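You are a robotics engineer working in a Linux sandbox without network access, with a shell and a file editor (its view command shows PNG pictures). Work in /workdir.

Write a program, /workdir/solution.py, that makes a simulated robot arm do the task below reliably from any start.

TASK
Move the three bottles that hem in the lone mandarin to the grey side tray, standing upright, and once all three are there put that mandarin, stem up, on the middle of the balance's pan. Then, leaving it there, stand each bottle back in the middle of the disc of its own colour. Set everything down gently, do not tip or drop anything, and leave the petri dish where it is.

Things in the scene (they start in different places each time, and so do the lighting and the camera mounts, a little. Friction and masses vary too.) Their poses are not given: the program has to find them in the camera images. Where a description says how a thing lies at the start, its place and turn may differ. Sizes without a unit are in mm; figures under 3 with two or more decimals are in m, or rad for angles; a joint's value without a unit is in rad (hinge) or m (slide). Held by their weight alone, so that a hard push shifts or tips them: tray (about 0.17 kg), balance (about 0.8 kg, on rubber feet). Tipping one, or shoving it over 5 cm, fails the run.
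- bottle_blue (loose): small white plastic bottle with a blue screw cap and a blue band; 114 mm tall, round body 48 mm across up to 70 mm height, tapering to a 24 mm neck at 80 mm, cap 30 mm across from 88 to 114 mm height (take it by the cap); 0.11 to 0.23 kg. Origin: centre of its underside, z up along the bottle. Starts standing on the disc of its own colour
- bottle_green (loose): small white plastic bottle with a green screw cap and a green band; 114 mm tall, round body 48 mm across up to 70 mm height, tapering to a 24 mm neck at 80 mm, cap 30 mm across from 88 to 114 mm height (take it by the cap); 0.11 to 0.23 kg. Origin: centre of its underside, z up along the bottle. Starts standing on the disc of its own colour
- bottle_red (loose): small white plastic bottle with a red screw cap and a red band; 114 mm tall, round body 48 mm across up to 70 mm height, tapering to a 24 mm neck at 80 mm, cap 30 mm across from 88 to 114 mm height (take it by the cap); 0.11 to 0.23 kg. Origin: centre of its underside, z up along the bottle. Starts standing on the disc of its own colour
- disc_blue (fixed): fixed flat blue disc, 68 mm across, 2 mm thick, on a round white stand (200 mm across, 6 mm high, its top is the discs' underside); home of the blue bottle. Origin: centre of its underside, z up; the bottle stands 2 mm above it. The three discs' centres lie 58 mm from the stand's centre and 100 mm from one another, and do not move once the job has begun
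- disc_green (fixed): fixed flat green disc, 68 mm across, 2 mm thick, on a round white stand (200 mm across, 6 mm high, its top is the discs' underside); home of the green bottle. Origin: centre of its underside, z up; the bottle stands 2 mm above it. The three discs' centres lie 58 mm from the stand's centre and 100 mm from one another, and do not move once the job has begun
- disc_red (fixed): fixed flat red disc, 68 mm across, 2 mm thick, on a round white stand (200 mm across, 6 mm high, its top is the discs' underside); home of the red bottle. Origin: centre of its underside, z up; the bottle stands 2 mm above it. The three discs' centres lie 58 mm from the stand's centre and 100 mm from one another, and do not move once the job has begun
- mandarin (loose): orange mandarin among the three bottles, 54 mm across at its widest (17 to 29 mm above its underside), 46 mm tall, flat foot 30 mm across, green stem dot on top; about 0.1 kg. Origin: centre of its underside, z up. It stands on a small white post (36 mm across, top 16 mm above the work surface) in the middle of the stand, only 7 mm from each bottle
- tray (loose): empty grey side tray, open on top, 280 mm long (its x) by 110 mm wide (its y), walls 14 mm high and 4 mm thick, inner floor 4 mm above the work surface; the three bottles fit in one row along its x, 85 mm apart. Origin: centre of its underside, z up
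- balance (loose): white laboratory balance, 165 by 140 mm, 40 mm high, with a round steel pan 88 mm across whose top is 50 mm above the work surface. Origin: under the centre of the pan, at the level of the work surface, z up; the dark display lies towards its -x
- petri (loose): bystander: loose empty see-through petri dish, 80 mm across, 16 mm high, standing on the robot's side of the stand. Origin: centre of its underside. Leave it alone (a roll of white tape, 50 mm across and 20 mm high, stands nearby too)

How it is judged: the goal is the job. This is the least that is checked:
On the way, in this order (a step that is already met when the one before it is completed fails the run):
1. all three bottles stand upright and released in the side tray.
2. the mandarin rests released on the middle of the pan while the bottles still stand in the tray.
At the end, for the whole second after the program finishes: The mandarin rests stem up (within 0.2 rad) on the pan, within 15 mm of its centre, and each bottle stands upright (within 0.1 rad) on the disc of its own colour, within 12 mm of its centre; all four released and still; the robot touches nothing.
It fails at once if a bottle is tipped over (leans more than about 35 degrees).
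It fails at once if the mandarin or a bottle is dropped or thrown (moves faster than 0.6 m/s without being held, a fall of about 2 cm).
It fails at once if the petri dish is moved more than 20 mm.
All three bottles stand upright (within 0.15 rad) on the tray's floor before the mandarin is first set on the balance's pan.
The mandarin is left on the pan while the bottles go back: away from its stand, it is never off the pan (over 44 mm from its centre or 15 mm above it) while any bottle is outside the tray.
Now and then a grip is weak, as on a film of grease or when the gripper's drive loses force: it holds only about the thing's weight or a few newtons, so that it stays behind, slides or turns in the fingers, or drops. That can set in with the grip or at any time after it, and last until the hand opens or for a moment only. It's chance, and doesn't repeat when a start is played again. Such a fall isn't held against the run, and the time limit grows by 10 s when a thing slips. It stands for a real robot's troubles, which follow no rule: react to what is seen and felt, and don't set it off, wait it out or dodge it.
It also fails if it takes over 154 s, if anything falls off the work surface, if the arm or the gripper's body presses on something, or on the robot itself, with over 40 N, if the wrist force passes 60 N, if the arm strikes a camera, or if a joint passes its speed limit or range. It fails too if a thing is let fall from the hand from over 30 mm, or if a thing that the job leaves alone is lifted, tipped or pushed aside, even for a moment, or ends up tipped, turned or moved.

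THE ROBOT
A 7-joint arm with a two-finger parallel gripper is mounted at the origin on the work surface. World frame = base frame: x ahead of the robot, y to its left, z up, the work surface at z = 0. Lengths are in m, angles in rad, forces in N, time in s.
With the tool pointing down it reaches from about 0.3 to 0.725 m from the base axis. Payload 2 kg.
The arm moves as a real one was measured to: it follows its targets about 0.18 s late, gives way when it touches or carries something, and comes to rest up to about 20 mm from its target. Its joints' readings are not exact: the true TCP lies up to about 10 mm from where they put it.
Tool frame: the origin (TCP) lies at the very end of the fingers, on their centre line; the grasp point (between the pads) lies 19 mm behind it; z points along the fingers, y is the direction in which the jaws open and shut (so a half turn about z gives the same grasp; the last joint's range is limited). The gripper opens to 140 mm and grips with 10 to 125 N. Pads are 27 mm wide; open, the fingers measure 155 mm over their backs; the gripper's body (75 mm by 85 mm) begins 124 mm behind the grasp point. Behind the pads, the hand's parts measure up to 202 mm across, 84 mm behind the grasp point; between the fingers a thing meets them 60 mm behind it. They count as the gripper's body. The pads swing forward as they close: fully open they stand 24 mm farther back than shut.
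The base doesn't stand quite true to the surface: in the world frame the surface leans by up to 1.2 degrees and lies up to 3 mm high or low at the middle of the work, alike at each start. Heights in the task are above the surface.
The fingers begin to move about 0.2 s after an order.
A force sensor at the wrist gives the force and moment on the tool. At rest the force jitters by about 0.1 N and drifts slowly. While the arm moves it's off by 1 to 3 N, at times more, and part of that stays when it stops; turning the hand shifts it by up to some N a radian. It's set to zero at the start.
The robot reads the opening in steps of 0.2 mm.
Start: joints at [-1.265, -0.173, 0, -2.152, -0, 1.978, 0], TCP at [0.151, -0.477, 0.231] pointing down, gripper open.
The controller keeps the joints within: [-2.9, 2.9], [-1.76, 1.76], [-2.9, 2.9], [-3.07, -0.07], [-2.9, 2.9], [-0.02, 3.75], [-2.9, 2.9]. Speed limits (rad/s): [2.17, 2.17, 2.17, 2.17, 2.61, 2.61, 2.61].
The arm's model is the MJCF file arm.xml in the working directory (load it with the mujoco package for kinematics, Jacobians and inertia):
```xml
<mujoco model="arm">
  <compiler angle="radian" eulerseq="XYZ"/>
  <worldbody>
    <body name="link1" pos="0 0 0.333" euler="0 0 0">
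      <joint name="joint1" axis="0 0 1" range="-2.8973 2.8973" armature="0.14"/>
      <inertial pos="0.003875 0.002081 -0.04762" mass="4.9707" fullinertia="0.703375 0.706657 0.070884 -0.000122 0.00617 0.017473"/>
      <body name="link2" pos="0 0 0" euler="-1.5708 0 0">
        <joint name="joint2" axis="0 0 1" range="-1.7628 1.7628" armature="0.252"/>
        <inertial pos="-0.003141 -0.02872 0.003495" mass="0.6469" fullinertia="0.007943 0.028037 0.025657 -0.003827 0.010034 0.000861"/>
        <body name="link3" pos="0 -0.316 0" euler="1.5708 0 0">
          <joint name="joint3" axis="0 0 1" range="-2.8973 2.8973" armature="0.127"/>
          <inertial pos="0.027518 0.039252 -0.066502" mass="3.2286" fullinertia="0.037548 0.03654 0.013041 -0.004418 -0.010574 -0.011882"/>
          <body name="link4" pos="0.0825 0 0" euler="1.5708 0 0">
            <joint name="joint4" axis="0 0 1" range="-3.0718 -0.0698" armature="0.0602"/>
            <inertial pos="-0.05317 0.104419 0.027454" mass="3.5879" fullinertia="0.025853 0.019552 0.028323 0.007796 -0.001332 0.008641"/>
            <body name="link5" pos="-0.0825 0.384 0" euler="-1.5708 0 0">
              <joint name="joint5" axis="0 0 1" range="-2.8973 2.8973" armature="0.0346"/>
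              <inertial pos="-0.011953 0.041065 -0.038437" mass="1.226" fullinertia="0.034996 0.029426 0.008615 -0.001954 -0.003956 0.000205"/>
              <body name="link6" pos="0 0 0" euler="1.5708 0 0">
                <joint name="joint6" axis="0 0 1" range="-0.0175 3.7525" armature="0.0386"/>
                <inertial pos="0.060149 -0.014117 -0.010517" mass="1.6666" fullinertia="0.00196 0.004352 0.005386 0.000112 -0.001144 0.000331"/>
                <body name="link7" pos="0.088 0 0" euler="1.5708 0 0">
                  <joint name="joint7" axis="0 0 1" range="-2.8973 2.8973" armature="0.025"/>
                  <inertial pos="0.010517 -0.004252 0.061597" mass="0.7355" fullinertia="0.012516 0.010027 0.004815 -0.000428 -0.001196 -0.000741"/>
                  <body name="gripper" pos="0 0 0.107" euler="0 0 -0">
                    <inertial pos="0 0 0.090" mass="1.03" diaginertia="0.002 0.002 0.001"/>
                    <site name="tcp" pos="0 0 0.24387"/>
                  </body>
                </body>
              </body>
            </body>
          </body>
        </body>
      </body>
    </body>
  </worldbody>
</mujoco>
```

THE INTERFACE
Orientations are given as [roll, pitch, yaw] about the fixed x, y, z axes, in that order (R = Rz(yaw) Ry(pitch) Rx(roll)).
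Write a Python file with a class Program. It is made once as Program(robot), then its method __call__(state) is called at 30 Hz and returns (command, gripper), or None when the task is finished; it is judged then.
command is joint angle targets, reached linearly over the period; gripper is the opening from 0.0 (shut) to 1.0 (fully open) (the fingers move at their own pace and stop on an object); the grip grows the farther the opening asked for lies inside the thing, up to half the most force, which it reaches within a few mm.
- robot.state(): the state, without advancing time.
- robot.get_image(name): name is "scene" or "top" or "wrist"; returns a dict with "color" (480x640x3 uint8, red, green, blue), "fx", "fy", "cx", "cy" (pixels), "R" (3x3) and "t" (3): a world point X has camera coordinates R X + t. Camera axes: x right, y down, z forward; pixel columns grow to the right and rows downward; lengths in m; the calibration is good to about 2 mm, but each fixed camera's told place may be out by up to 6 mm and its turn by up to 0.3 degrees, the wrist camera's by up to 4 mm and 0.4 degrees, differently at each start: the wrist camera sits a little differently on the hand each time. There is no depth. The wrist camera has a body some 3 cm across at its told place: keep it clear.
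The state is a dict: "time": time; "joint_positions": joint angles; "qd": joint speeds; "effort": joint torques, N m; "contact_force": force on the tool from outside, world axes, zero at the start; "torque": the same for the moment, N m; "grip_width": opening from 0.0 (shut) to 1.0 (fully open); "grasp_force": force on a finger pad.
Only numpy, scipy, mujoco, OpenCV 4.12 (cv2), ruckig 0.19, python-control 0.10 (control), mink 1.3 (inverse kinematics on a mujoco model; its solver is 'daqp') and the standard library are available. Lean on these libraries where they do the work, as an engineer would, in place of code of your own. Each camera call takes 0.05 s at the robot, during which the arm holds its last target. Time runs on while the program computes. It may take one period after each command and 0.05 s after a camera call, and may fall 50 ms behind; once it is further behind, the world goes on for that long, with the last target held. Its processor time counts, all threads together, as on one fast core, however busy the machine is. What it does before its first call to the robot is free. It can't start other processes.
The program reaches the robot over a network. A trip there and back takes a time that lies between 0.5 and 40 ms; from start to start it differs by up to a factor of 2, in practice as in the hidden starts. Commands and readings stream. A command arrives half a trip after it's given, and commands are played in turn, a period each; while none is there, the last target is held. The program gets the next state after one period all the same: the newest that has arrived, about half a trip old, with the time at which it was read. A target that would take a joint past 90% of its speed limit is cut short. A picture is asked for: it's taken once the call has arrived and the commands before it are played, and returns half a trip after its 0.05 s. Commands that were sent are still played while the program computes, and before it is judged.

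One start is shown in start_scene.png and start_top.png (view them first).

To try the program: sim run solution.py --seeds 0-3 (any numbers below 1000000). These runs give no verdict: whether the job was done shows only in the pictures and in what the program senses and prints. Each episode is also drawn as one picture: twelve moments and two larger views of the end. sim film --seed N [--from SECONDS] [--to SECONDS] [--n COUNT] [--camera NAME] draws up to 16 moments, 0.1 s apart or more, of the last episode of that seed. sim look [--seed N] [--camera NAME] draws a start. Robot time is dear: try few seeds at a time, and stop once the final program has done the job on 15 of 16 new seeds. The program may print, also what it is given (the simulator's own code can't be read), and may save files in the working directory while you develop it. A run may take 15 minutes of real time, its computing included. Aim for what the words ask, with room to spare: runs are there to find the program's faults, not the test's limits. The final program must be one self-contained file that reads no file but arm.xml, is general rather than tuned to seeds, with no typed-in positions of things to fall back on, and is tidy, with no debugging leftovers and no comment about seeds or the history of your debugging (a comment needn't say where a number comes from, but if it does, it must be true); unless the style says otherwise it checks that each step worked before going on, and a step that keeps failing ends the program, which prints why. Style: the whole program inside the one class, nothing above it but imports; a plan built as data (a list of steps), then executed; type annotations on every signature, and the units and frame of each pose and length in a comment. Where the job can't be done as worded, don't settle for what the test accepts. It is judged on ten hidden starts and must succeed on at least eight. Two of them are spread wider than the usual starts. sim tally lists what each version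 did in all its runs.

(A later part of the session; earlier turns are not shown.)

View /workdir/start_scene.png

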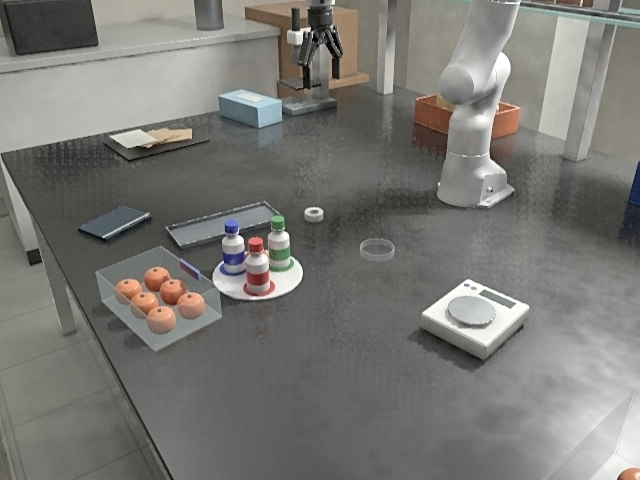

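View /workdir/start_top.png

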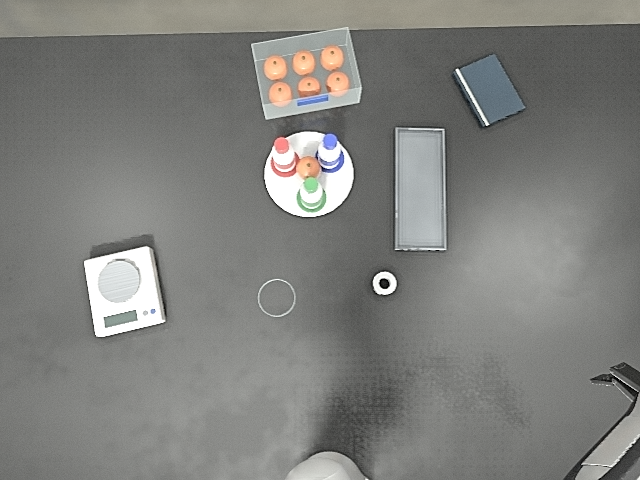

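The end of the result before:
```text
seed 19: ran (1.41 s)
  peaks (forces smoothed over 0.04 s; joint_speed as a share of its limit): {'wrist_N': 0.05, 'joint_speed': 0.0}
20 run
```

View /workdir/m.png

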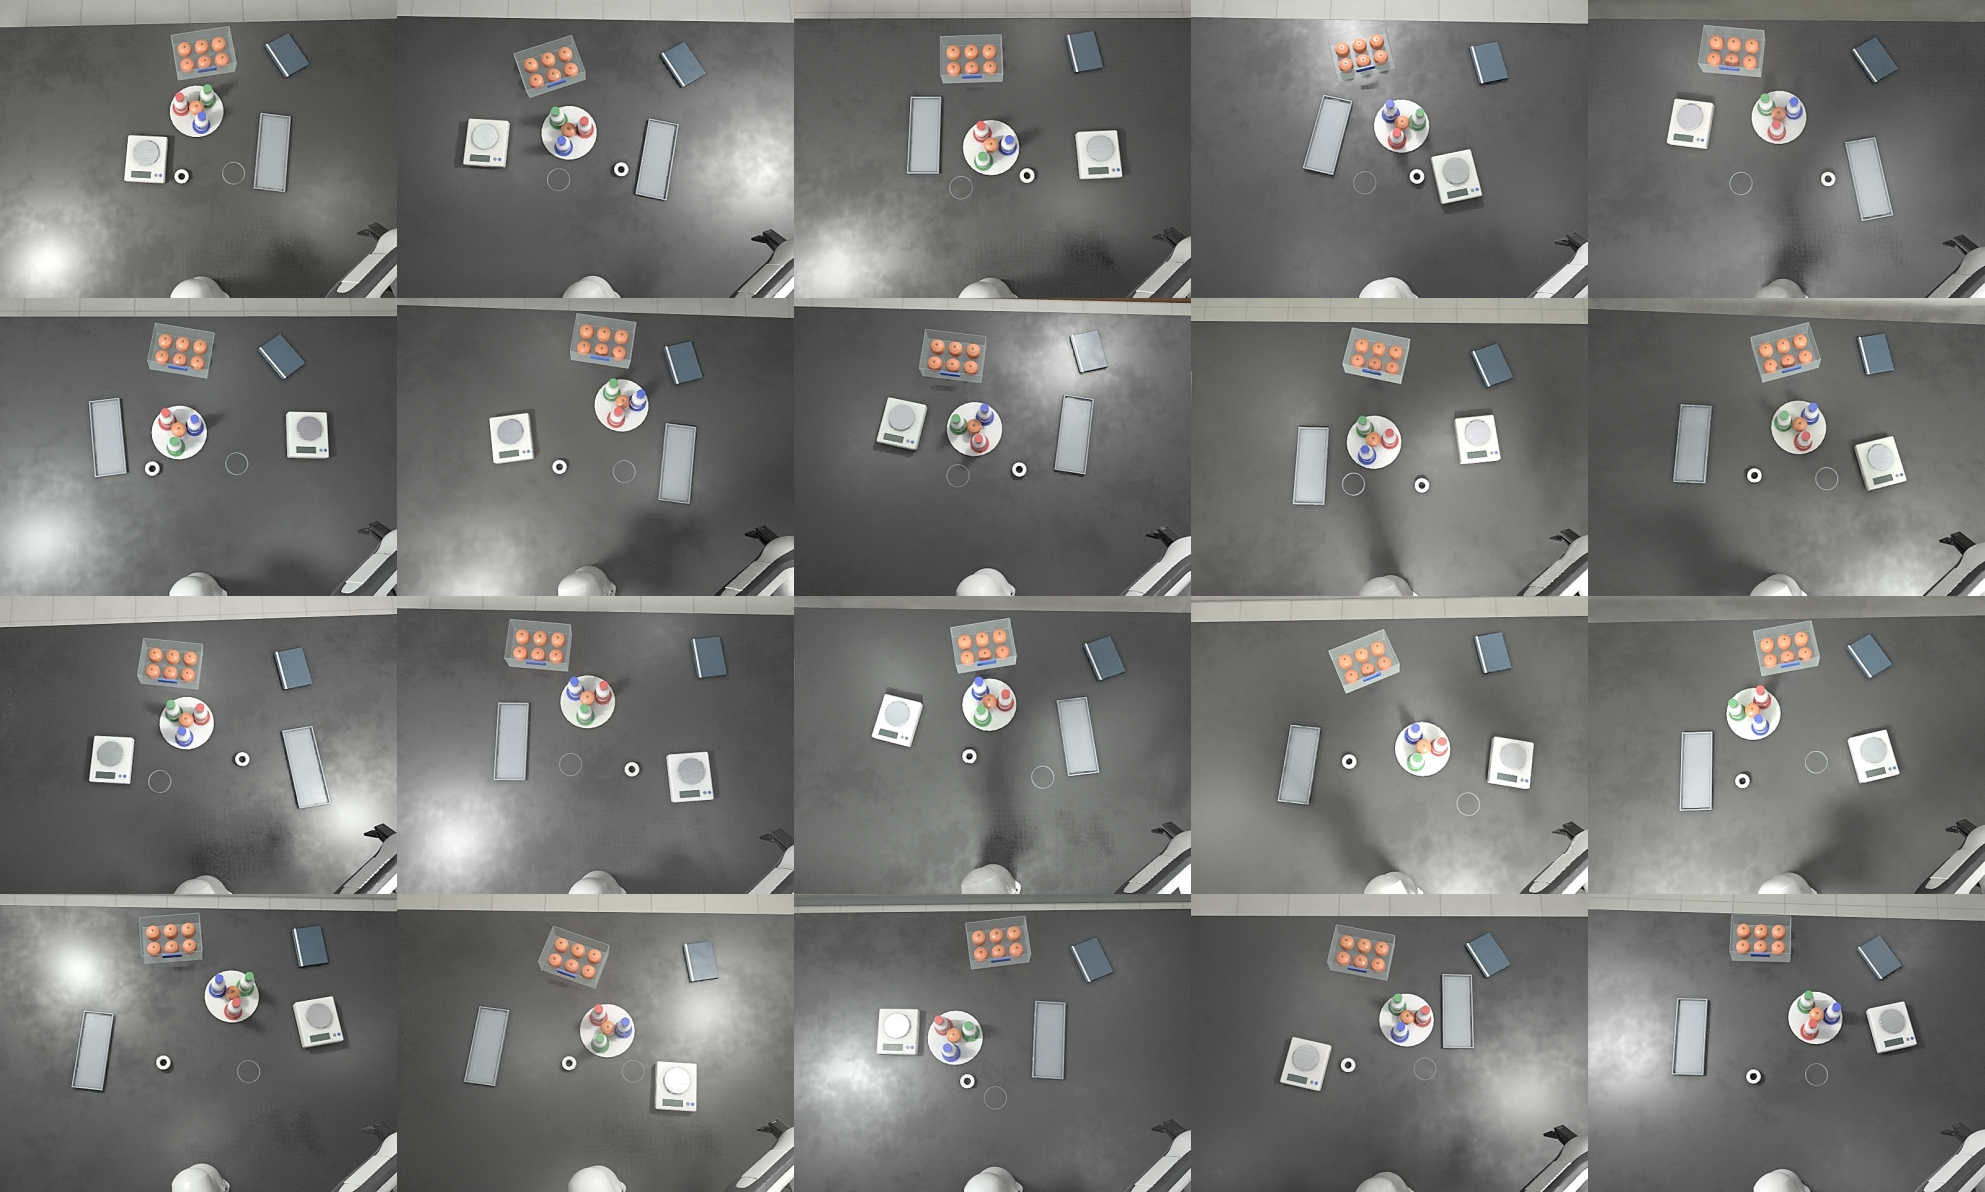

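```bash
cd /workdir; cat > solution.py <<'E'
from __future__ import annotations

from collections import deque
from typing import Any, Callable, Generator, NamedTuple

import cv2
import mink
import mujoco
import numpy as np
import ruckig
from scipy.interpolate import CubicSpline
from scipy.optimize import least_squares
from scipy.spatial.transform import Rotation


class Program:
    """Clears three bottles into the tray, weighs the mandarin, and puts the bottles back.

    Units and frames, unless a comment says otherwise: lengths in m, angles in rad, forces
    in N, time in s. Points are in the world frame as the joint readings give it; what the
    top camera finds is shifted into that frame. A hand pose is [x, y, z, yaw, pitch] of the
    TCP in the world frame, pitch 0 pointing straight down. The place of a thing is the
    centre of its underside, world frame. A height is measured up from the work surface.

    Things are carried just above the bench and round whatever stands on it, and are watched
    on the way, so that one that slips lands on its foot and can be taken again.
    """

    class Step(NamedTuple):
        title: str
        action: Callable[..., Generator]
        arguments: tuple = ()

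    class Kind(NamedTuple):
        radius: float      # m, of the body
        foot: float        # m, radius of the flat underside
        tall: float        # m, underside to top
        grip_width: float  # m, across the part that is gripped
        tcp_height: float  # m, TCP above the underside when gripped
        opening: float     # m, of the jaws on the way in and out

    class View(NamedTuple):
        image: np.ndarray     # RGB
        matrix: np.ndarray    # intrinsics, pixels
        rotation: np.ndarray  # world frame to camera frame
        origin: np.ndarray    # m, place of the camera, world frame

    class Setback(Exception):
        """A step did not work, and may be tried again."""

    # The things, m: radii, sizes along their own x and y, and heights.
    BOTTLE = Kind(0.024, 0.024, 0.114, 0.030, 0.089, 0.070)
    MANDARIN = Kind(0.027, 0.015, 0.046, 0.054, 0.009, 0.090)
    CAP_TOP_RADIUS = 0.0147
    STAND_RADIUS, STAND_HEIGHT = 0.100, 0.006
    DISC_RADIUS, DISC_HEIGHT, DISC_ORBIT = 0.034, 0.008, 0.058
    POST_RADIUS, POST_HEIGHT = 0.018, 0.016
    TRAY_SIZE, TRAY_FLOOR, TRAY_HEIGHT, SLOT_PITCH = (0.280, 0.110), 0.004, 0.014, 0.082
    BALANCE_SIZE, BALANCE_HEIGHT = (0.165, 0.140), 0.040
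    PAN_RADIUS, PAN_HEIGHT = 0.044, 0.050
    PETRI_RADIUS, PETRI_HEIGHT = 0.040, 0.016
    TAPE_RADIUS, TAPE_HEIGHT = 0.025, 0.020
    BOX_MARGIN = 0.060  # from a boxed mandarin's centre out to the box's wall
    BOTTLES = ("red", "green", "blue")
    # OpenCV hue, its tolerance, and the least saturation.
    COLOURS = {"red": (0, 5, 60), "green": (63, 20, 35), "blue": (116, 12, 55),
               "mandarin": (12, 7, 60)}

    # Heights, m: of the TCP when travelling and surveying, of a carried thing's underside.
    HOVER, SURVEY, CARRY = 0.150, 0.200, 0.035
    REACH = (0.29, 0.74)  # m from the base axis
    # Speed (m/s) and acceleration (m/s^2) along a path.
    TRAVEL, NEAR, LADEN, CREEP = (0.35, 0.8), (0.12, 0.5), (0.16, 0.35), (0.014, 0.3)
    TURN_LENGTH = 0.22    # m of path that one rad of turning counts as
    FULL_OPENING = 0.140  # m
    SQUEEZE = 0.008       # m that the opening asked for lies inside a held thing
    ATTEMPTS = 5

    # The arm's own servo, fitted to logged joint torques: stiffness and damping at the
    # joints (N m/rad, N m s/rad) and at the flange (N/m, N s/m, then as at the joints),
    # dry friction and steady load (N m), and the delay from command to reading (s).
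    JOINT_STIFFNESS = np.diag([40.0, 30.0, 50.0, 25.0, 35.0, 25.0, 10.0])
    JOINT_DAMPING = np.diag([4.0, 6.5, 5.0, 5.0, 3.0, 2.4, 1.1])
    FLANGE_STIFFNESS = np.diag([400.0] * 3 + [15.0] * 3)
    FLANGE_DAMPING = np.diag([40.0] * 3 + [2.0] * 3)
    FRICTION = np.array([0.85, 1.1, 0.85, 1.0, 0.7, 0.73, 0.42])
    STEADY_LOAD = np.array([0.0, -2.1, 0.0, 0.9, 0.0, 0.0, 0.0])
    DELAY, PERIOD = 0.075, 1 / 30

    def __init__(self, robot: Any) -> None:
        self.robot = robot
        self.model = mujoco.MjModel.from_xml_path("arm.xml")
        self.data = mujoco.MjData(self.model)
        self.configuration = mink.Configuration(self.model)
        self.hand_task = mink.FrameTask("tcp", "site", position_cost=1.0, orientation_cost=0.5)
        self.elbow_task = mink.PostureTask(self.model, cost=0.02 * np.eye(7)[2])
        self.elbow_task.set_target(np.zeros(7))
        self.limits = [mink.ConfigurationLimit(self.model, min_distance_from_limits=0.05)]

        self.state: dict[str, Any] = {}
        self.pose = np.zeros(5)            # the hand pose to follow
        self.opening = self.FULL_OPENING   # m, asked of the jaws
        self.trail: deque = deque(maxlen=12)  # rows of [time, joint angles, joint speeds]
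        self.integral = np.zeros(7)        # N m
        self.mount_error = np.zeros(6)     # wrist camera frame: shift (m), then turn (rad)

        # What has been found: [x, y] or [x, y, yaw] in m and rad, world frame.
        self.stand, self.pan = np.zeros(2), np.zeros(2)
        self.tray, self.balance = np.zeros(3), np.zeros(3)
        self.clutter = np.zeros((0, 3))    # rows of [x, y, radius] to keep away from
        self.levels: list[np.ndarray] = []  # points [x, y, z] on the work surface
        self.places: dict[str, np.ndarray] = {}
        self.discs: dict[str, np.ndarray] = {}
        self.routine = self._execute()

    def __call__(self, state: dict[str, Any]) -> tuple[np.ndarray, float] | None:
        self.state = state
        try:
            next(self.routine)
        except StopIteration:
            return None
        return self._servo(), self.opening / self.FULL_OPENING

    # ------------------------------------------------------------------ the plan

    def _survey_plan(self) -> list[Step]:
        return [self.Step("find the things on the bench", self._survey_bench),
                self.Step("find the bottles", self._survey_bottles)]

    def _job_plan(self) -> list[Step]:
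        """The bottle nearest the tray leaves first, and so opens the way for the others."""
        axis = np.array([np.cos(self.tray[2]), np.sin(self.tray[2])])  # tray's x, world frame
        row = sorted(self.BOTTLES, key=lambda name: self.places[name][:2] @ axis)
        slots = {name: self.tray[:2] + (i - 1) * self.SLOT_PITCH * axis  # m, world frame
                 for i, name in enumerate(row)}
        order = sorted(row, key=lambda name: np.linalg.norm(self.places[name][:2] - slots[name]))
        return [
            *(self.Step(f"stand the {name} bottle in the tray", self._to_tray, (name, slots[name]))
              for name in order),
            self.Step("measure the pan", self._survey_pan),
            self.Step("put the mandarin on the pan", self._to_pan),
            self.Step("measure the discs", self._survey_discs),
            *(self.Step(f"stand the {name} bottle on its disc", self._to_disc, (name,))
              for name in reversed(order)),
            self.Step("check the bottles", self._check_bottles),
        ]

    def _execute(self) -> Generator:
        joints = np.array(self.state["joint_positions"])
        self.configuration.update(joints)
        self.pose = self._measured_pose()
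        for make_plan in (self._survey_plan, self._job_plan):
            for step in make_plan():
                if not (yield from self._attempt(step)):
                    print(f"Stopped: could not {step.title} in {self.ATTEMPTS} attempts.")
                    return
        print("Finished.")

    def _attempt(self, step: Step) -> Generator[None, None, bool]:
        for _ in range(self.ATTEMPTS):
            try:
                yield from step.action(*step.arguments)
            except self.Setback as setback:
                print(f"{self.state['time']:5.1f} s  {step.title}: {setback}")
                yield from self._rise()
            else:
                print(f"{self.state['time']:5.1f} s  {step.title}: done")
                return True
        return False

    # ------------------------------------------------------------------ the steps

    def _survey_bench(self) -> Generator:
        """Finds the layout in the top camera's picture, by the things' outlines."""
        yield
        view = self._look("top")
        grid = self._grid(np.array([0.52, 0.0]), (0.36, 0.62), 0.002)  # the reachable bench

        def find(label: str, height: float, outlines: list[np.ndarray],
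                 allowed: np.ndarray | float = 1.0) -> tuple[np.ndarray, int, float]:
            edges = self._edge_maps(self._plan_view(view, grid, height), 14.0)
            best = (np.zeros(2), 0, 0.0)
            for index, outline in enumerate(outlines):
                scores = self._outline_scores(edges, outline, 0.002) * allowed
                peak = np.unravel_index(scores.argmax(), scores.shape)
                if scores[peak] > best[2]:
                    best = (grid[peak].copy(), index, float(scores[peak]))
            if label and best[2] < 0.5:
                raise self.Setback(f"the {label} is not to be seen")
            return best

        def find_box(label: str, height: float, size: tuple[float, float],
                     allowed: np.ndarray) -> np.ndarray:
            yaws = np.radians(np.arange(-90, 90, 2))
            centre, index, _ = find(label, height, [self._rectangle(size, y) for y in yaws], allowed)
            return np.append(centre, yaws[index])

        self.stand = find("stand", self.STAND_HEIGHT, [self._circle(self.STAND_RADIUS)])[0]
        free = self._distance(grid, self.stand) > self.STAND_RADIUS
        fruit = self._colour_mask(self._plan_view(view, grid, 0.03), "mandarin") * free
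        _, _, stats, centres = cv2.connectedComponentsWithStats(
            cv2.erode(fruit, np.ones((7, 7), np.uint8)))
        boxed = [grid[int(row), int(column)] for (column, row), area
                 in zip(centres[1:], stats[1:, cv2.CC_STAT_AREA]) if area > 60]
        clutter = [[*centre, self.BOX_MARGIN] for centre in boxed
                   if self._distance(centre, self.stand) > self.STAND_RADIUS + 0.03]
        for *centre, radius in clutter:
            free &= self._distance(grid, np.array(centre)) > radius
        rim = (self.TRAY_SIZE[0] - 0.004, self.TRAY_SIZE[1] - 0.004)  # m, middle of the walls
        self.tray = find_box("tray", self.TRAY_HEIGHT, rim, free)
        free &= self._box_distance(grid, self.tray, self.TRAY_SIZE) > 0.015
        self.balance = find_box("balance", self.BALANCE_HEIGHT, self.BALANCE_SIZE, free)
        from_balance = self._box_distance(grid, self.balance, self.BALANCE_SIZE)
        self.pan = find("pan", self.PAN_HEIGHT, [self._circle(self.PAN_RADIUS)],
                        from_balance < -0.035)[0]
        free &= from_balance > 0.015
        for radius, height in ((self.TAPE_RADIUS, self.TAPE_HEIGHT),
                               (self.PETRI_RADIUS, self.PETRI_HEIGHT)):
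            centre = find("", height, [self._circle(radius)], free)[0]
            clutter.append([*centre, radius])
            free &= self._distance(grid, centre) > radius + 0.02
        self.clutter = np.array(clutter)

    def _survey_bottles(self) -> Generator:
        """Views the caps at two turns of the hand, which also calibrates the wrist camera."""
        self.mount_error = np.zeros(6)
        cap_height = self.DISC_HEIGHT + self.BOTTLE.tall
        sightings = []
        for yaw in (-1.5, 0.0):
            yield from self._move(np.array([*self.stand, self.SURVEY, yaw, 0.0]), self.TRAVEL)
            yield from self._settle()
            view = self._look("wrist")
            for index, name in enumerate(self.BOTTLES):
                found = self._find_cap(view, name, np.append(self.stand, cap_height), 0.10)
                if found is None:
                    raise self.Setback(f"the {name} cap is not to be seen")
                sightings.append((index, view, *found))

        def residuals(x: np.ndarray) -> np.ndarray:
            """x is the mount's error and the three caps' centres; in tolerances."""
            caps = x[6:].reshape(3, 3)
            return np.concatenate(
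                [x[:3] / 0.004, x[3:6] / 0.006]
                + [self._rim_errors(self._remount(view, x[:6]), pixels, caps[index],
                                    self.CAP_TOP_RADIUS) / 0.001
                   for index, view, _, pixels in sightings])

        guess = np.concatenate([np.zeros(6)] + [centre for _, _, centre, _ in sightings[3:]])
        fit = least_squares(residuals, guess, x_scale=0.001)
        if np.std(fit.fun[6:]) > 0.6:
            raise self.Setback("the two views of the caps disagree")
        self.mount_error = fit.x[:6]
        caps = fit.x[6:].reshape(3, 3)
        middle = caps.mean(axis=0)
        shift = middle[:2] - self.stand  # m, top camera's frame to the joint readings' frame
        for found in (self.stand, self.pan, self.tray, self.balance, self.clutter):
            found[..., :2] += shift
        self.levels = [middle - [0.0, 0.0, cap_height]]
        self.places = {name: cap - [0.0, 0.0, self.BOTTLE.tall]
                       for name, cap in zip(self.BOTTLES, caps)}
        self.places["mandarin"] = self.levels[0] + [0.0, 0.0, self.POST_HEIGHT]

    def _survey_pan(self) -> Generator:
        self.opening = self.FULL_OPENING
        yield from self._hover(self.pan)
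        guess = np.append(self.pan, self._surface(self.pan) + self.PAN_HEIGHT)
        found = self._find_circle(self._look("wrist"), guess, 0.025, self.PAN_RADIUS)
        if found is None:
            raise self.Setback("the pan is not to be seen")
        centre = found[0]
        self.balance[:2] += centre[:2] - self.pan
        self.pan = centre[:2]
        self.levels.append(centre - [0.0, 0.0, self.PAN_HEIGHT])

    def _survey_discs(self) -> Generator:
        self.opening = self.FULL_OPENING
        yield from self._hover(self.stand)
        view = self._look("wrist")
        guess = np.append(self.stand, self._surface(self.stand) + self.DISC_HEIGHT)
        for name in self.BOTTLES:
            found = self._find_circle(view, guess, 0.08, self.DISC_RADIUS, name, level=True)
            if found is None or abs(self._distance(found[0][:2], self.stand)
                                    - self.DISC_ORBIT) > 0.008:
                raise self.Setback(f"the {name} disc is not to be seen")
            self.discs[name] = found[0][:2]

    def _to_tray(self, name: str, slot: np.ndarray) -> Generator:
        yield from self._put(name, slot, 0.014)

    def _to_pan(self) -> Generator:
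        yield from self._put("mandarin", self.pan, 0.008)

    def _to_disc(self, name: str) -> Generator:
        yield from self._put(name, self.discs[name], 0.007)

    def _check_bottles(self) -> Generator:
        """One last view of all three; a bottle that is off its disc is set right."""
        self.opening = self.FULL_OPENING
        yield from self._hover(self.stand, self.SURVEY)
        view = self._look("wrist")
        for name in self.BOTTLES:
            found = self._find_cap(view, name, self.places[name] + [0, 0, self.BOTTLE.tall], 0.03)
            if found is None or self._distance(found[0][:2], self.discs[name]) > 0.009:
                yield from self._to_disc(name)

    # ------------------------------------------------------------------ handling a thing

    def _put(self, name: str, goal: np.ndarray, tolerance: float) -> Generator:
        """Stands a thing within tolerance (m) of goal ([x, y]), and sees that it is there."""
        kind = self._kind(name)
        yield from self._locate(name)
        if self._distance(self.places[name][:2], goal) <= tolerance:
            return
        yield from self._grasp(name)
        try:
            yield from self._carry(name, goal)
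        except self.Setback:
            yield from self._open(kind.opening)
            raise
        yield from self._open(kind.opening)
        yield from self._locate(name)
        miss = self._distance(self.places[name][:2], goal)
        if miss > tolerance:
            raise self.Setback(f"it stands {miss * 1000:.0f} mm from its goal")

    def _locate(self, name: str) -> Generator:
        """Hovers over a thing that stands upright and measures its place."""
        kind = self._kind(name)
        for height, opening, search in ((self.HOVER, kind.opening, 0.04),
                                        (self.SURVEY, self.FULL_OPENING, 0.16)):
            self.opening = opening
            yield from self._hover(self.places[name][:2], height)
            place = self._find_thing(self._look("wrist"), name, search)
            if place is not None:
                self.places[name] = place
                return
        raise self.Setback("it is not to be seen standing upright")

    def _grasp(self, name: str) -> Generator:
        kind = self._kind(name)
        if self._distance(self.pose[:2], self.places[name][:2]) > 0.012:
            yield from self._locate(name)
        self.opening = kind.opening
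        pose = np.array([*self.places[name], 0.0, 0.0])
        pose[2] += kind.tcp_height
        rest = self._force()

        def bumped(along: float) -> float | None:
            return along if np.linalg.norm(self._force() - rest) > 7.0 else None

        if (yield from self._move(pose, self.NEAR, bumped)):
            raise self.Setback("the fingers met something on the way down")
        yield from self._settle()
        yield from self._set_jaws(kind.grip_width - self.SQUEEZE)
        yield from self._pause(0.4)
        if abs(self._width() - kind.grip_width) > 0.006 or self.state["grasp_force"] < 10.0:
            report = f"{self._width() * 1000:.0f} mm, {self.state['grasp_force']:.0f} N"
            yield from self._open(kind.opening)
            raise self.Setback(f"the grip is poor ({report})")

    def _carry(self, name: str, goal: np.ndarray) -> Generator:
        """Takes the held thing to goal ([x, y]) and lowers it until it stands. If it slides
        in the fingers, it is stood on the next flat spot instead."""
        kind = self._kind(name)
        offset = self._measured_pose()[:3] - self.places[name]  # m, underside to TCP
        offset[1] = 0.0  # the jaws have centred it
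        route = self._route(name, goal)
        marks = self._arc_lengths(route)
        flat = self._edge_distance(route[:, :2]) > kind.foot + 0.006
        width, mark = self._width(), self._held_mark(name, None)
        if mark is None:
            raise self.Setback("it is not to be seen in the fingers")
        rest, looked, slide, trouble = self._force(), self.state["time"], 0.0, ""

        def watch(along: float) -> float | None:
            nonlocal looked, slide, trouble
            if self._width() < width - 0.005:
                trouble = "it fell from the fingers"
                return along
            if np.linalg.norm((self._force() - rest)[:2]) > 9.0:
                trouble = "it met something"
                return along
            if self.state["time"] - looked > 0.25:
                now, looked = self._held_mark(name, mark), self.state["time"]
                slide = slide if now is None else now - mark
            if abs(slide) > 0.005 or self.state["grasp_force"] < 10.0:
                trouble = "it slid in the fingers"
                ahead = marks[flat & (marks >= along)]
                return float(ahead[0]) if len(ahead) else float(marks[-1])
            return None

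        poses = np.column_stack([route + offset, np.zeros((len(route), 2))])
        yield from self._move(poses[0], self.NEAR, lambda _: None if watch(0.0) is None else 0.0)
        if not trouble:
            yield from self._follow(poses, self.LADEN, watch)
        yield from self._settle()
        watch(0.0)
        spot = self.pose[:2] - offset[:2]
        self.places[name] = np.append(spot, self._support(spot))
        if self._width() > width - 0.005:
            touched = yield from self._lower(self.places[name][2] + offset[2] + max(slide, 0.0))
            if touched and not trouble:
                error = self.pose[2] - offset[2] - self.places[name][2]
                self.levels.append(np.append(spot, self._surface(spot) + error))
                self.places[name][2] += error
        if trouble:
            raise self.Setback(trouble)

    def _lower(self, expected: float) -> Generator[None, None, bool]:
        """Lowers the hand until its load is felt to stand; expected is the TCP's z then."""
        width = self._width()
        pose = self.pose.copy()
        pose[2] = min(pose[2], expected + (0.007 if len(self.levels) > 1 else 0.013))
        rest = self._force()[2]

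        def feel(limit: float) -> Callable[[float], float | None]:
            return lambda along: (along if self._force()[2] - rest > limit
                                  or self._width() < width - 0.005 else None)

        touched = yield from self._move(pose, (0.06, 0.3), feel(3.5))
        if not touched:
            pose[2] = expected - 0.016
            touched = yield from self._move(pose, self.CREEP, feel(2.2))
        self.pose[2] = self._measured_pose()[2]
        self._restart_trail()
        return touched and self._width() > width - 0.005

    def _open(self, opening: float) -> Generator:
        yield from self._set_jaws(opening)
        yield from self._pause(0.25)

    def _kind(self, name: str) -> Kind:
        return self.MANDARIN if name == "mandarin" else self.BOTTLE

    # ------------------------------------------------------------------ the bench's shape

    def _surface(self, xy: np.ndarray) -> np.ndarray:
        """World z of the work surface at xy: a plane through the levels measured so far."""
        if not self.levels:
            return np.zeros(np.shape(xy)[:-1])
        levels = np.array(self.levels)
        middle = levels.mean(axis=0)
        spread = levels - middle
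        slope = np.linalg.solve(spread[:, :2].T @ spread[:, :2] + 0.004 * np.eye(2),
                                spread[:, :2].T @ spread[:, 2])
        return middle[2] + (xy - middle[:2]) @ slope

    def _support(self, xy: np.ndarray) -> float:
        """World z of whatever a thing would stand on at xy."""
        from_stand = self._distance(xy, self.stand)
        height = np.select(
            [from_stand < self.POST_RADIUS, from_stand < self.DISC_ORBIT + self.DISC_RADIUS,
             from_stand < self.STAND_RADIUS, self._distance(xy, self.pan) < self.PAN_RADIUS,
             self._box_distance(xy, self.balance, self.BALANCE_SIZE) < 0.0,
             self._box_distance(xy, self.tray, self.TRAY_SIZE) < 0.0],
            [self.POST_HEIGHT, self.DISC_HEIGHT, self.STAND_HEIGHT, self.PAN_HEIGHT,
             self.BALANCE_HEIGHT, self.TRAY_FLOOR])
        return float(self._surface(xy) + height)

    def _edge_distance(self, xy: np.ndarray) -> np.ndarray:
        """Distance (m) from xy to the nearest step or wall that a thing could topple on."""
        from_stand = self._distance(xy, self.stand)
        return np.min([np.abs(from_stand - self.STAND_RADIUS), from_stand - self.POST_RADIUS,
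                       np.abs(self._distance(xy, self.pan) - self.PAN_RADIUS),
                       np.abs(self._box_distance(xy, self.balance, self.BALANCE_SIZE)),
                       np.abs(self._box_distance(xy, self.tray, self.TRAY_SIZE) + 0.002) - 0.002,
                       *(self._distance(xy, c[:2]) - c[2] for c in self.clutter)], axis=0)

    def _route(self, name: str, goal: np.ndarray) -> np.ndarray:
        """Places [x, y, z] for a thing's underside, from above where it stands to above goal:
        the best of a family of Bezier curves, by length, clearance and smoothness."""
        kind, start = self._kind(name), self.places[name][:2]
        span = float(self._distance(start, goal))
        handles = self._circle(1.0, 16)[:, :2] * span
        first = np.vstack([start + k * handles for k in (0.2, 0.4, 0.65, 1.0)])
        last = np.vstack([goal + k * handles for k in (0.25, 0.55)])
        controls = np.array([[start, a, b, goal] for a in first for b in last])

        def curves(points: np.ndarray, count: int) -> np.ndarray:
            u = np.linspace(0.0, 1.0, count)[:, None]
            return np.hstack([(1 - u) ** 3, 3 * u * (1 - u) ** 2, 3 * u * u * (1 - u), u ** 3]) @ points

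        def gaps(xy: np.ndarray) -> np.ndarray:
            """Distance (m) from the carried thing's side to the nearest obstacle."""
            distances = [self._distance(xy, place[:2]) - self._kind(other).radius
                         for other, place in self.places.items() if other != name]
            distances += [self._distance(xy, c[:2]) - c[2] for c in self.clutter]
            if kind is self.BOTTLE:
                distances.append(self._box_distance(xy, self.balance, self.BALANCE_SIZE))
            else:  # the fingers stand out beside the mandarin
                distances = [d - 0.012 for d in distances]
            return np.min(distances, axis=0) - kind.radius

        xy = curves(controls, 40)
        legs = np.diff(xy, axis=1)
        lengths = np.linalg.norm(legs, axis=2) + 1e-9
        turns = np.diff(np.unwrap(np.arctan2(legs[..., 1], legs[..., 0]), axis=1), axis=1)
        xy = xy[:, 1:]
        weights = (1.0 + 30.0 * (np.maximum(0.030 - gaps(xy), 0.0) / 0.030) ** 3
                   + 2.0 * np.clip((kind.foot + 0.008 - self._edge_distance(xy)) / 0.012, 0.0, 1.0)
                   + 500.0 * np.maximum(np.linalg.norm(xy, axis=2) - self.REACH[1] + 0.02, 0.0))
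        costs = (weights * lengths).sum(axis=1) + 0.002 * (turns ** 2 / lengths[:, 1:]).sum(axis=1)
        xy = curves(controls[costs.argmin()], 80)

        height = np.full(len(xy), self.CARRY)
        if gaps(xy).min() < min(0.002, gaps(start) - 0.001):
            height[:] = self.DISC_HEIGHT + self.BOTTLE.tall + 0.015  # no way round: go over
        elif kind is self.MANDARIN:
            near = np.clip((0.100 - self._box_distance(xy, self.balance, self.BALANCE_SIZE))
                           / 0.075, 0.0, 1.0)
            height += near * near * (3 - 2 * near) * (self.PAN_HEIGHT + 0.014 - self.CARRY)
        return np.column_stack([xy, self._surface(xy) + height])

    @staticmethod
    def _distance(xy: np.ndarray, centre: np.ndarray) -> np.ndarray:
        return np.hypot(xy[..., 0] - centre[0], xy[..., 1] - centre[1])

    @staticmethod
    def _box_distance(xy: np.ndarray, box: np.ndarray, size: tuple[float, float]) -> np.ndarray:
        """Signed distance (m) from xy to a rectangle at [x, y, yaw]; negative inside."""
        cos, sin = np.cos(box[2]), np.sin(box[2])
        beyond = np.abs((xy - box[:2]) @ np.array([[cos, -sin], [sin, cos]])) - np.array(size) / 2
        return np.linalg.norm(np.maximum(beyond, 0.0), axis=-1) + np.minimum(beyond.max(axis=-1), 0.0)

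    # ------------------------------------------------------------------ seeing

    def _look(self, camera: str) -> View:
        shot = self.robot.get_image(camera)
        self.state = self.robot.state()
        matrix = np.array([[shot["fx"], 0, shot["cx"]], [0, shot["fy"], shot["cy"]], [0, 0, 1.0]])
        view = self.View(shot["color"], matrix, shot["R"], -shot["R"].T @ shot["t"])
        return self._remount(view, self.mount_error) if camera == "wrist" else view

    @staticmethod
    def _remount(view: View, error: np.ndarray) -> View:
        """The view with its camera shifted (m) and turned (rad) in its own frame."""
        return view._replace(rotation=cv2.Rodrigues(-error[3:])[0] @ view.rotation,
                             origin=view.origin + error[:3] @ view.rotation)

    @staticmethod
    def _project(view: View, points: np.ndarray) -> np.ndarray:
        scaled = (points - view.origin) @ (view.matrix @ view.rotation).T
        return scaled[..., :2] / scaled[..., 2:]

    @staticmethod
    def _rays(view: View, pixels: np.ndarray) -> np.ndarray:
        """World directions through pixels."""
        pixels = np.column_stack([pixels, np.ones(len(pixels))])
        return pixels @ np.linalg.inv(view.matrix).T @ view.rotation

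    def _rim_errors(self, view: View, pixels: np.ndarray, centre: np.ndarray,
                    radius: float) -> np.ndarray:
        """How far (m) the rays through pixels pass outside a level circle."""
        rays = self._rays(view, pixels)
        points = view.origin + rays * (centre[2] - view.origin[2]) / rays[:, 2:]
        return self._distance(points, centre) - radius

    @staticmethod
    def _grid(centre: np.ndarray, half: tuple[float, float], cell: float) -> np.ndarray:
        """World [x, y] of each cell of a plan view: x down its rows, y along its columns."""
        axes = [c + np.arange(-round(h / cell), round(h / cell) + 1) * cell
                for c, h in zip(centre, half)]
        return np.stack(np.meshgrid(*axes, indexing="ij"), axis=-1)

    def _plan_view(self, view: View, grid: np.ndarray, z: float) -> np.ndarray:
        """The picture laid on the level plane at world z."""
        points = np.dstack([grid, np.full(grid.shape[:2], z)])
        return cv2.remap(view.image, self._project(view, points).astype(np.float32), None,
                         cv2.INTER_LINEAR, borderMode=cv2.BORDER_REPLICATE)

    def _colour_mask(self, image: np.ndarray, name: str) -> np.ndarray:
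        hue, tolerance, saturation = self.COLOURS[name]
        h, s, v = cv2.split(cv2.cvtColor(image, cv2.COLOR_RGB2HSV))
        near = np.abs((h.astype(int) - hue + 90) % 180 - 90) <= tolerance
        return (near & (s >= saturation) & (v >= 45)).astype(np.uint8)

    @staticmethod
    def _edge_maps(image: np.ndarray, strong: float) -> list[np.ndarray]:
        """Edge strength from 0 to 1 across each of 12 directions; strong is in grey
        levels per cell."""
        along_x = cv2.Sobel(image, cv2.CV_32F, 0, 1, scale=1 / 8)
        along_y = cv2.Sobel(image, cv2.CV_32F, 1, 0, scale=1 / 8)
        maps = []
        for angle in np.arange(12) * np.pi / 12:
            r, g, b = cv2.split(np.abs(cv2.addWeighted(along_x, np.cos(angle),
                                                       along_y, np.sin(angle), 0.0)))
            slope = cv2.GaussianBlur(cv2.max(cv2.max(r, g), b), (0, 0), 0.9)
            maps.append(slope / (slope + strong / 2))
        return maps

    @staticmethod
    def _outline_scores(edges: list[np.ndarray], outline: np.ndarray, cell: float) -> np.ndarray:
        """Mean edge strength along an outline, for its centre at each cell."""
        rows, columns = edges[0].shape
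        total = np.zeros((rows, columns), np.float32)
        for x, y, normal in outline:
            i, j = round(x / cell), round(y / cell)
            edge = edges[round(normal / np.pi * 12) % 12]
            total[max(-i, 0):rows - max(i, 0), max(-j, 0):columns - max(j, 0)] += \
                edge[max(i, 0):rows + min(i, 0), max(j, 0):columns + min(j, 0)]
        return total / len(outline)

    @staticmethod
    def _circle(radius: float, count: int = 48) -> np.ndarray:
        """An outline: rows of [x, y] from its centre and the normal's direction, world axes."""
        angles = np.arange(count) * 2 * np.pi / count
        return np.column_stack([radius * np.cos(angles), radius * np.sin(angles), angles])

    @staticmethod
    def _rectangle(size: tuple[float, float], yaw: float) -> np.ndarray:
        """An outline like _circle's."""
        rows = []
        for side in range(4):
            normal = yaw + side * np.pi / 2
            cos, sin = np.cos(normal), np.sin(normal)
            out, length = size[side % 2] / 2, size[1 - side % 2]
            rows += [[out * cos - u * sin, out * sin + u * cos, normal]
                     for u in np.linspace(-0.42, 0.42, 9) * length]
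        return np.array(rows)

    def _find_circle(self, view: View, guess: np.ndarray, search: float, radius: float,
                     colour: str = "", level: bool = False,
                     far_side: bool = False) -> tuple[np.ndarray, np.ndarray] | None:
        """Centre and rim pixels of a level circle within search (m) of the point guess. Its z
        is measured by its size unless level; far_side uses the rim away from the camera."""
        cell = 0.001 if search < 0.05 else 0.0015  # m
        grid = self._grid(guess[:2], (search + radius + 0.004,) * 2, cell)
        plan = self._plan_view(view, grid, guess[2])
        scores = self._outline_scores(self._edge_maps(plan, 14.0), self._circle(radius, 32), cell)
        if colour:
            patch = cv2.getStructuringElement(cv2.MORPH_ELLIPSE, (2 * int(radius / cell) - 1,) * 2)
            filled = cv2.filter2D(self._colour_mask(plan, colour), cv2.CV_32F, patch / patch.sum())
            scores *= filled * (filled > 0.55)
        scores *= self._distance(grid, guess) <= search
        peak = np.unravel_index(scores.argmax(), scores.shape)
        if scores[peak] < 0.15:
            return None
        centre = np.append(grid[peak], guess[2])
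        spokes = self._circle(1.0, 60) * [1.0, 1.0, 0.0]
        if far_side:
            away = (centre - view.origin) * [1.0, 1.0, 0.0]
            spokes = spokes[spokes @ away > -0.35 * np.linalg.norm(away)]
        free = 2 if level else 3
        for reach in (5.0, 2.5):  # pixels
            pixels = self._rim_pixels(view, centre, spokes * radius, reach)
            fit = least_squares(
                lambda x: self._rim_errors(view, pixels, np.append(x, centre[free:]), radius),
                centre[:free], loss="cauchy", f_scale=0.0004, x_scale=0.001, xtol=1e-5, gtol=None)
            centre[:free] = fit.x
        good = np.abs(fit.fun) < max(0.0008, 0.05 * radius)
        if good.mean() < 0.6 or abs(centre[2] - guess[2]) > 0.025:
            return None
        return centre, pixels[good]

    def _rim_pixels(self, view: View, centre: np.ndarray, spokes: np.ndarray,
                    reach: float) -> np.ndarray:
        """The steepest change of colour within reach (pixels) of the end of each spoke."""
        ends = self._project(view, centre + spokes)
        outward = ends - self._project(view, centre)
        outward /= np.linalg.norm(outward, axis=1, keepdims=True)
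        samples = ends[:, None] + np.arange(-reach, reach + 0.1, 0.25)[:, None] * outward[:, None]
        colours = cv2.remap(view.image, samples.astype(np.float32), None, cv2.INTER_CUBIC,
                            borderMode=cv2.BORDER_REPLICATE).astype(float)
        steepest = np.linalg.norm(colours[:, 4:] - colours[:, :-4], axis=2).argmax(axis=1)
        return samples[np.arange(len(ends)), steepest + 2]

    def _find_cap(self, view: View, name: str, guess: np.ndarray,
                  search: float) -> tuple[np.ndarray, np.ndarray] | None:
        return self._find_circle(view, guess, search, self.CAP_TOP_RADIUS, name, far_side=True)

    def _find_stem(self, view: View, centre: np.ndarray) -> np.ndarray | None:
        """World direction of the ray to the stem dot of the mandarin seen round centre."""
        middle = self._project(view, centre)
        radius = view.matrix[0, 0] * self.MANDARIN.radius / np.linalg.norm(centre - view.origin)
        half = int(radius)
        patch = cv2.getRectSubPix(view.image, (2 * half + 1,) * 2, tuple(middle))
        peel = cv2.findNonZero(self._colour_mask(patch, "mandarin"))
        if peel is None:
            return None
        inside = cv2.fillConvexPoly(np.zeros(patch.shape[:2], np.uint8), cv2.convexHull(peel), 1)
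        red, green, blue = cv2.split(patch.astype(np.float32))
        dot = ((green > 0.93 * red) & (green > 1.12 * blue)).astype(np.uint8) * inside
        count, _, stats, centres = cv2.connectedComponentsWithStats(dot)
        if count < 2 or stats[1:, cv2.CC_STAT_AREA].max() < 12:
            return None
        pixel = centres[1 + stats[1:, cv2.CC_STAT_AREA].argmax()] - half + middle
        return self._rays(view, pixel[None])[0]

    def _find_thing(self, view: View, name: str, search: float) -> np.ndarray | None:
        """The place of a thing standing upright within search (m) of where it last was."""
        up = np.array([0.0, 0.0, self._kind(name).tall])
        if name != "mandarin":
            found = self._find_cap(view, name, self.places[name] + up, search)
            return None if found is None else found[0] - up
        centre = self.places[name] + up / 2
        for radius in (search, 0.02):
            found = self._find_circle(view, centre, radius, self.MANDARIN.radius, name, level=True)
            if found is None:
                return None
            centre = np.append(found[0][:2], self._support(found[0][:2])) + up / 2
        ray = self._find_stem(view, centre)
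        if ray is None:
            return None
        stem = view.origin + ray * (centre[2] + up[2] / 2 - view.origin[2]) / ray[2]
        return centre - up / 2 if self._distance(stem, centre) < 0.004 else None

    def _held_mark(self, name: str, before: float | None) -> float | None:
        """Where the held thing's top is along the fingers (m, tool z), judged by the direction
        in which the wrist camera sees it. The mark moves if the thing slides or turns."""
        kind, view = self._kind(name), self._look("wrist")
        position, rotation = self._forward(np.array(self.state["joint_positions"]))
        if before is None:
            self.camera_in_hand = (view.rotation @ rotation, (view.origin - position) @ rotation)
        flip = np.diag([1.0, -1.0, -1.0])  # tool frame to a level frame at the TCP, z up
        view = view._replace(rotation=self.camera_in_hand[0] @ flip,
                             origin=self.camera_in_hand[1] @ flip)
        top = np.array([0.0, 0.0, kind.tall - kind.tcp_height])
        if name == "mandarin":
            ray = self._find_stem(view, top - [0.0, 0.0, kind.tall / 2])
        else:
            found = self._find_cap(view, name, top, 0.012)
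            ray = None if found is None else found[0] - view.origin
        return None if ray is None else float(view.origin[0] * ray[2] / ray[0] - view.origin[2])

    # ------------------------------------------------------------------ moving

    def _hover(self, xy: np.ndarray, height: float = HOVER) -> Generator:
        """Brings the hand to rest at a height (m) over xy, passing over everything."""
        yield from self._rise()
        xy = xy * np.clip(np.linalg.norm(xy), *self.REACH) / np.linalg.norm(xy)
        pose = np.array([*xy, self._surface(xy) + height, 0.0, 0.0])
        if np.abs(pose - self.pose).max() > 0.008:
            yield from self._move(pose, self.TRAVEL)
        yield from self._settle(0.003)

    def _rise(self) -> Generator:
        pose = self.pose.copy()
        pose[2] = self._surface(pose[:2]) + self.HOVER
        if pose[2] > self.pose[2] + 0.01:
            yield from self._move(pose, (0.2, 0.6))
        yield

    def _move(self, pose: np.ndarray, pace: tuple[float, float],
              watch: Callable[[float], float | None] | None = None) -> Generator[None, None, bool]:
        return (yield from self._follow(np.array([self.pose, pose]), pace, watch))

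    def _follow(self, poses: np.ndarray, pace: tuple[float, float],
                watch: Callable[[float], float | None] | None = None) -> Generator[None, None, bool]:
        """Moves the hand through poses. watch is given the distance gone (m) and may answer
        with the distance at which to stop early. Returns whether it did."""
        marks = self._arc_lengths(poses * [1, 1, 1, self.TURN_LENGTH, self.TURN_LENGTH])
        if marks[-1] < 1e-4:
            return False
        path = CubicSpline(marks, poses)
        speed, acceleration = pace
        timing, request = ruckig.Trajectory(1), ruckig.InputParameter(1)
        request.target_position, request.max_velocity = [marks[-1]], [speed]
        request.max_acceleration, request.max_jerk = [acceleration], [6 * acceleration]
        ruckig.Ruckig(1).calculate(request, timing)
        began, along, cut = self.state["time"] - self.PERIOD, 0.0, np.inf
        while True:
            stop = watch(along) if watch else None
            elapsed = min(self.state["time"] - began, timing.duration)
            motion = timing.at_time(elapsed)
            along, velocity = motion[0][0], motion[1][0]
            if stop is not None and stop < cut:
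                cut = stop
                request.current_position, request.current_velocity = [along], [velocity]
                request.max_acceleration, request.max_jerk = [1.2], [20.0]
                braking = velocity * velocity / 2.4 + 0.04 * velocity  # m
                request.target_position = [min(max(stop, along + braking), marks[-1])]
                ruckig.Ruckig(1).calculate(request, timing)
                began, elapsed = self.state["time"], 0.0
            self.pose = path(np.clip(along, 0.0, marks[-1]))
            yield
            if elapsed >= timing.duration:
                return cut < np.inf

    @staticmethod
    def _arc_lengths(points: np.ndarray) -> np.ndarray:
        return np.append(0.0, np.cumsum(np.linalg.norm(np.diff(points, axis=0), axis=1)))

    def _settle(self, tolerance: float = 0.0012) -> Generator:
        """Waits, for a second at most, until the TCP rests within tolerance (m) of its pose."""
        yield from self._pause(0.1)
        for _ in range(27):
            error = np.linalg.norm(self._measured_pose()[:3] - self.pose[:3])
            if error < tolerance and np.abs(self.state["qd"]).max() < 0.015:
                return
            yield

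    def _pause(self, duration: float) -> Generator:
        for _ in range(round(duration / self.PERIOD)):
            yield

    def _set_jaws(self, opening: float) -> Generator:
        """Eases the jaws to an opening (m)."""
        count = 1 + int(abs(opening - self.opening) / (0.10 * self.PERIOD))
        for self.opening in np.linspace(self.opening, opening, count + 1)[1:]:
            yield

    def _width(self) -> float:
        return self.state["grip_width"] * self.FULL_OPENING

    def _force(self) -> np.ndarray:
        return np.array(self.state["contact_force"])

    def _forward(self, joints: np.ndarray) -> tuple[np.ndarray, np.ndarray]:
        """The TCP's position (m) and rotation in the world frame."""
        self.data.qpos[:] = joints
        mujoco.mj_fwdPosition(self.model, self.data)
        site = self.data.site("tcp")
        return site.xpos.copy(), site.xmat.reshape(3, 3).copy()

    def _measured_pose(self) -> np.ndarray:
        position, rotation = self._forward(np.array(self.state["joint_positions"]))
        _, pitch, yaw = Rotation.from_matrix(rotation).as_euler("xyz")
        return np.array([*position, yaw, pitch])

    def _inverse(self, pose: np.ndarray) -> np.ndarray:
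        """Joint angles for a hand pose, near the last ones."""
        rotation = mink.SO3.from_rpy_radians(np.pi, pose[4], pose[3])
        self.hand_task.set_target(mink.SE3.from_rotation_and_translation(rotation, pose[:3]))
        for _ in range(3):
            velocity = mink.solve_ik(self.configuration, [self.hand_task, self.elbow_task], 1.0,
                                     "daqp", damping=1e-5, limits=self.limits)
            self.configuration.integrate_inplace(velocity, 1.0)
        return self.configuration.q

    def _restart_trail(self) -> None:
        """Lets the pose jump without the servo taking that for a fast motion."""
        self.trail.clear()

    def _servo(self) -> np.ndarray:
        """Joint targets that keep the soft, sticky arm on self.pose: the torques the motion
        needs and feedback on the error, turned into an offset through the arm's stiffness."""
        now, joints = self.state["time"], self._inverse(self.pose)
        if not self.trail:
            self.trail.append(np.concatenate([[now - self.PERIOD], joints, np.zeros(7)]))
        last = self.trail[-1]
        interval = max(now - last[0], self.PERIOD / 2)
        speeds = (joints - last[1:8]) / interval
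        accelerations = (speeds - last[8:]) / interval
        self.trail.append(np.concatenate([[now], joints, speeds]))
        trail = np.array(self.trail).T
        due = np.array([np.interp(now - self.DELAY, trail[0], row) for row in trail[1:]])
        error = due[:7] - self.state["joint_positions"]
        speed_error = due[7:] - self.state["qd"]

        self._forward(joints)
        jacobian, inertial = np.zeros((6, 7)), np.zeros(7)
        mujoco.mj_jacBody(self.model, self.data, jacobian[:3], jacobian[3:],
                          self.model.body("gripper").id)
        mujoco.mj_mulM(self.model, self.data, inertial, accelerations)
        stiffness = self.JOINT_STIFFNESS + jacobian.T @ self.FLANGE_STIFFNESS @ jacobian
        damping = self.JOINT_DAMPING + jacobian.T @ self.FLANGE_DAMPING @ jacobian
        self.integral = np.clip(self.integral + 3.0 * self.PERIOD * stiffness @ error, -4.0, 4.0)
        heading = np.tanh(speeds / 0.01 + (error + 0.06 * speed_error) / 0.002)
        torque = (inertial + damping @ (speeds + 0.4 * speed_error) + 0.9 * self.FRICTION * heading
                  + self.STEADY_LOAD + self.integral)
        return np.clip(joints + 1.2 * error + np.linalg.solve(stiffness, torque),
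                       *self.model.jnt_range.T)
E
cat > ttop.py <<'E'
import pickle,glob,cv2,numpy as np,time
from solution import Program
cv2.setNumThreads(1)
class R:
    def get_image(s,c): return s.o[c]
    def state(s): return {}
T=[]
for f in sorted(glob.glob('d/s_*')):
    r=R();r.o=pickle.load(open(f,'rb'));p=Program(r);t=time.process_time()
    try: list(p._survey_bench())
    except Exception as e: print(f,repr(e))
    t=time.process_time()-t
    v=p._look('top');im=v.image[...,::-1].copy()
    def dr(c,o,z,col):
        for q in p._project(v,np.c_[o[:,:2]+c[:2],np.full(len(o),z)]): cv2.circle(im,tuple(np.round(q).astype(int)),1,col,-1)
    dr(p.stand,p._circle(.1),.006,(0,0,255));dr(p.pan,p._circle(.044),.05,(0,0,255));dr(p.tray,p._rectangle(p.TRAY_SIZE,p.tray[2]),.014,(0,255,0));dr(p.balance,p._rectangle(p.BALANCE_SIZE,p.balance[2]),.04,(255,0,0))
    for c in p.clutter: dr(c,p._circle(c[2],20),.02,(0,255,255))
    # routes with made-up bottle turn
    a=np.random.rand()*6.3
    p.places={n:np.r_[p.stand+.058*np.array([np.cos(a+i*2.094),np.sin(a+i*2.094)]),.008] for i,n in enumerate(p.BOTTLES)};p.places['mandarin']=np.r_[p.stand,.016];home=dict(p.places)
    pl=p._job_plan();t2=time.process_time();hi=[]
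    for n,g,col in [(*s.arguments,(255,0,255)) for s in pl[:3]]+[('mandarin',p.pan,(0,128,255))]+[(s.arguments[0],home[s.arguments[0]][:2],(255,255,0)) for s in pl[6:9]]:
        rt=p._route(n,g);hi.append(int(rt[:,2].max()*1e3));p.places[n]=np.r_[g,0];rt[:,2]=.008;cv2.polylines(im,[np.round(p._project(v,rt)).astype(np.int32)],False,col)
    print(f,round(t,2),round((time.process_time()-t2)/7,3),hi,p.stand.round(2),p.tray.round(2),p.pan.round(2),len(p.clutter))
    T.append(im[20:350,110:550])
cv2.imwrite('m.png',np.vstack([np.hstack(T[i:i+4]) for i in range(0,20,4)]))
E
OMP_NUM_THREADS=1 python ttop.py
```

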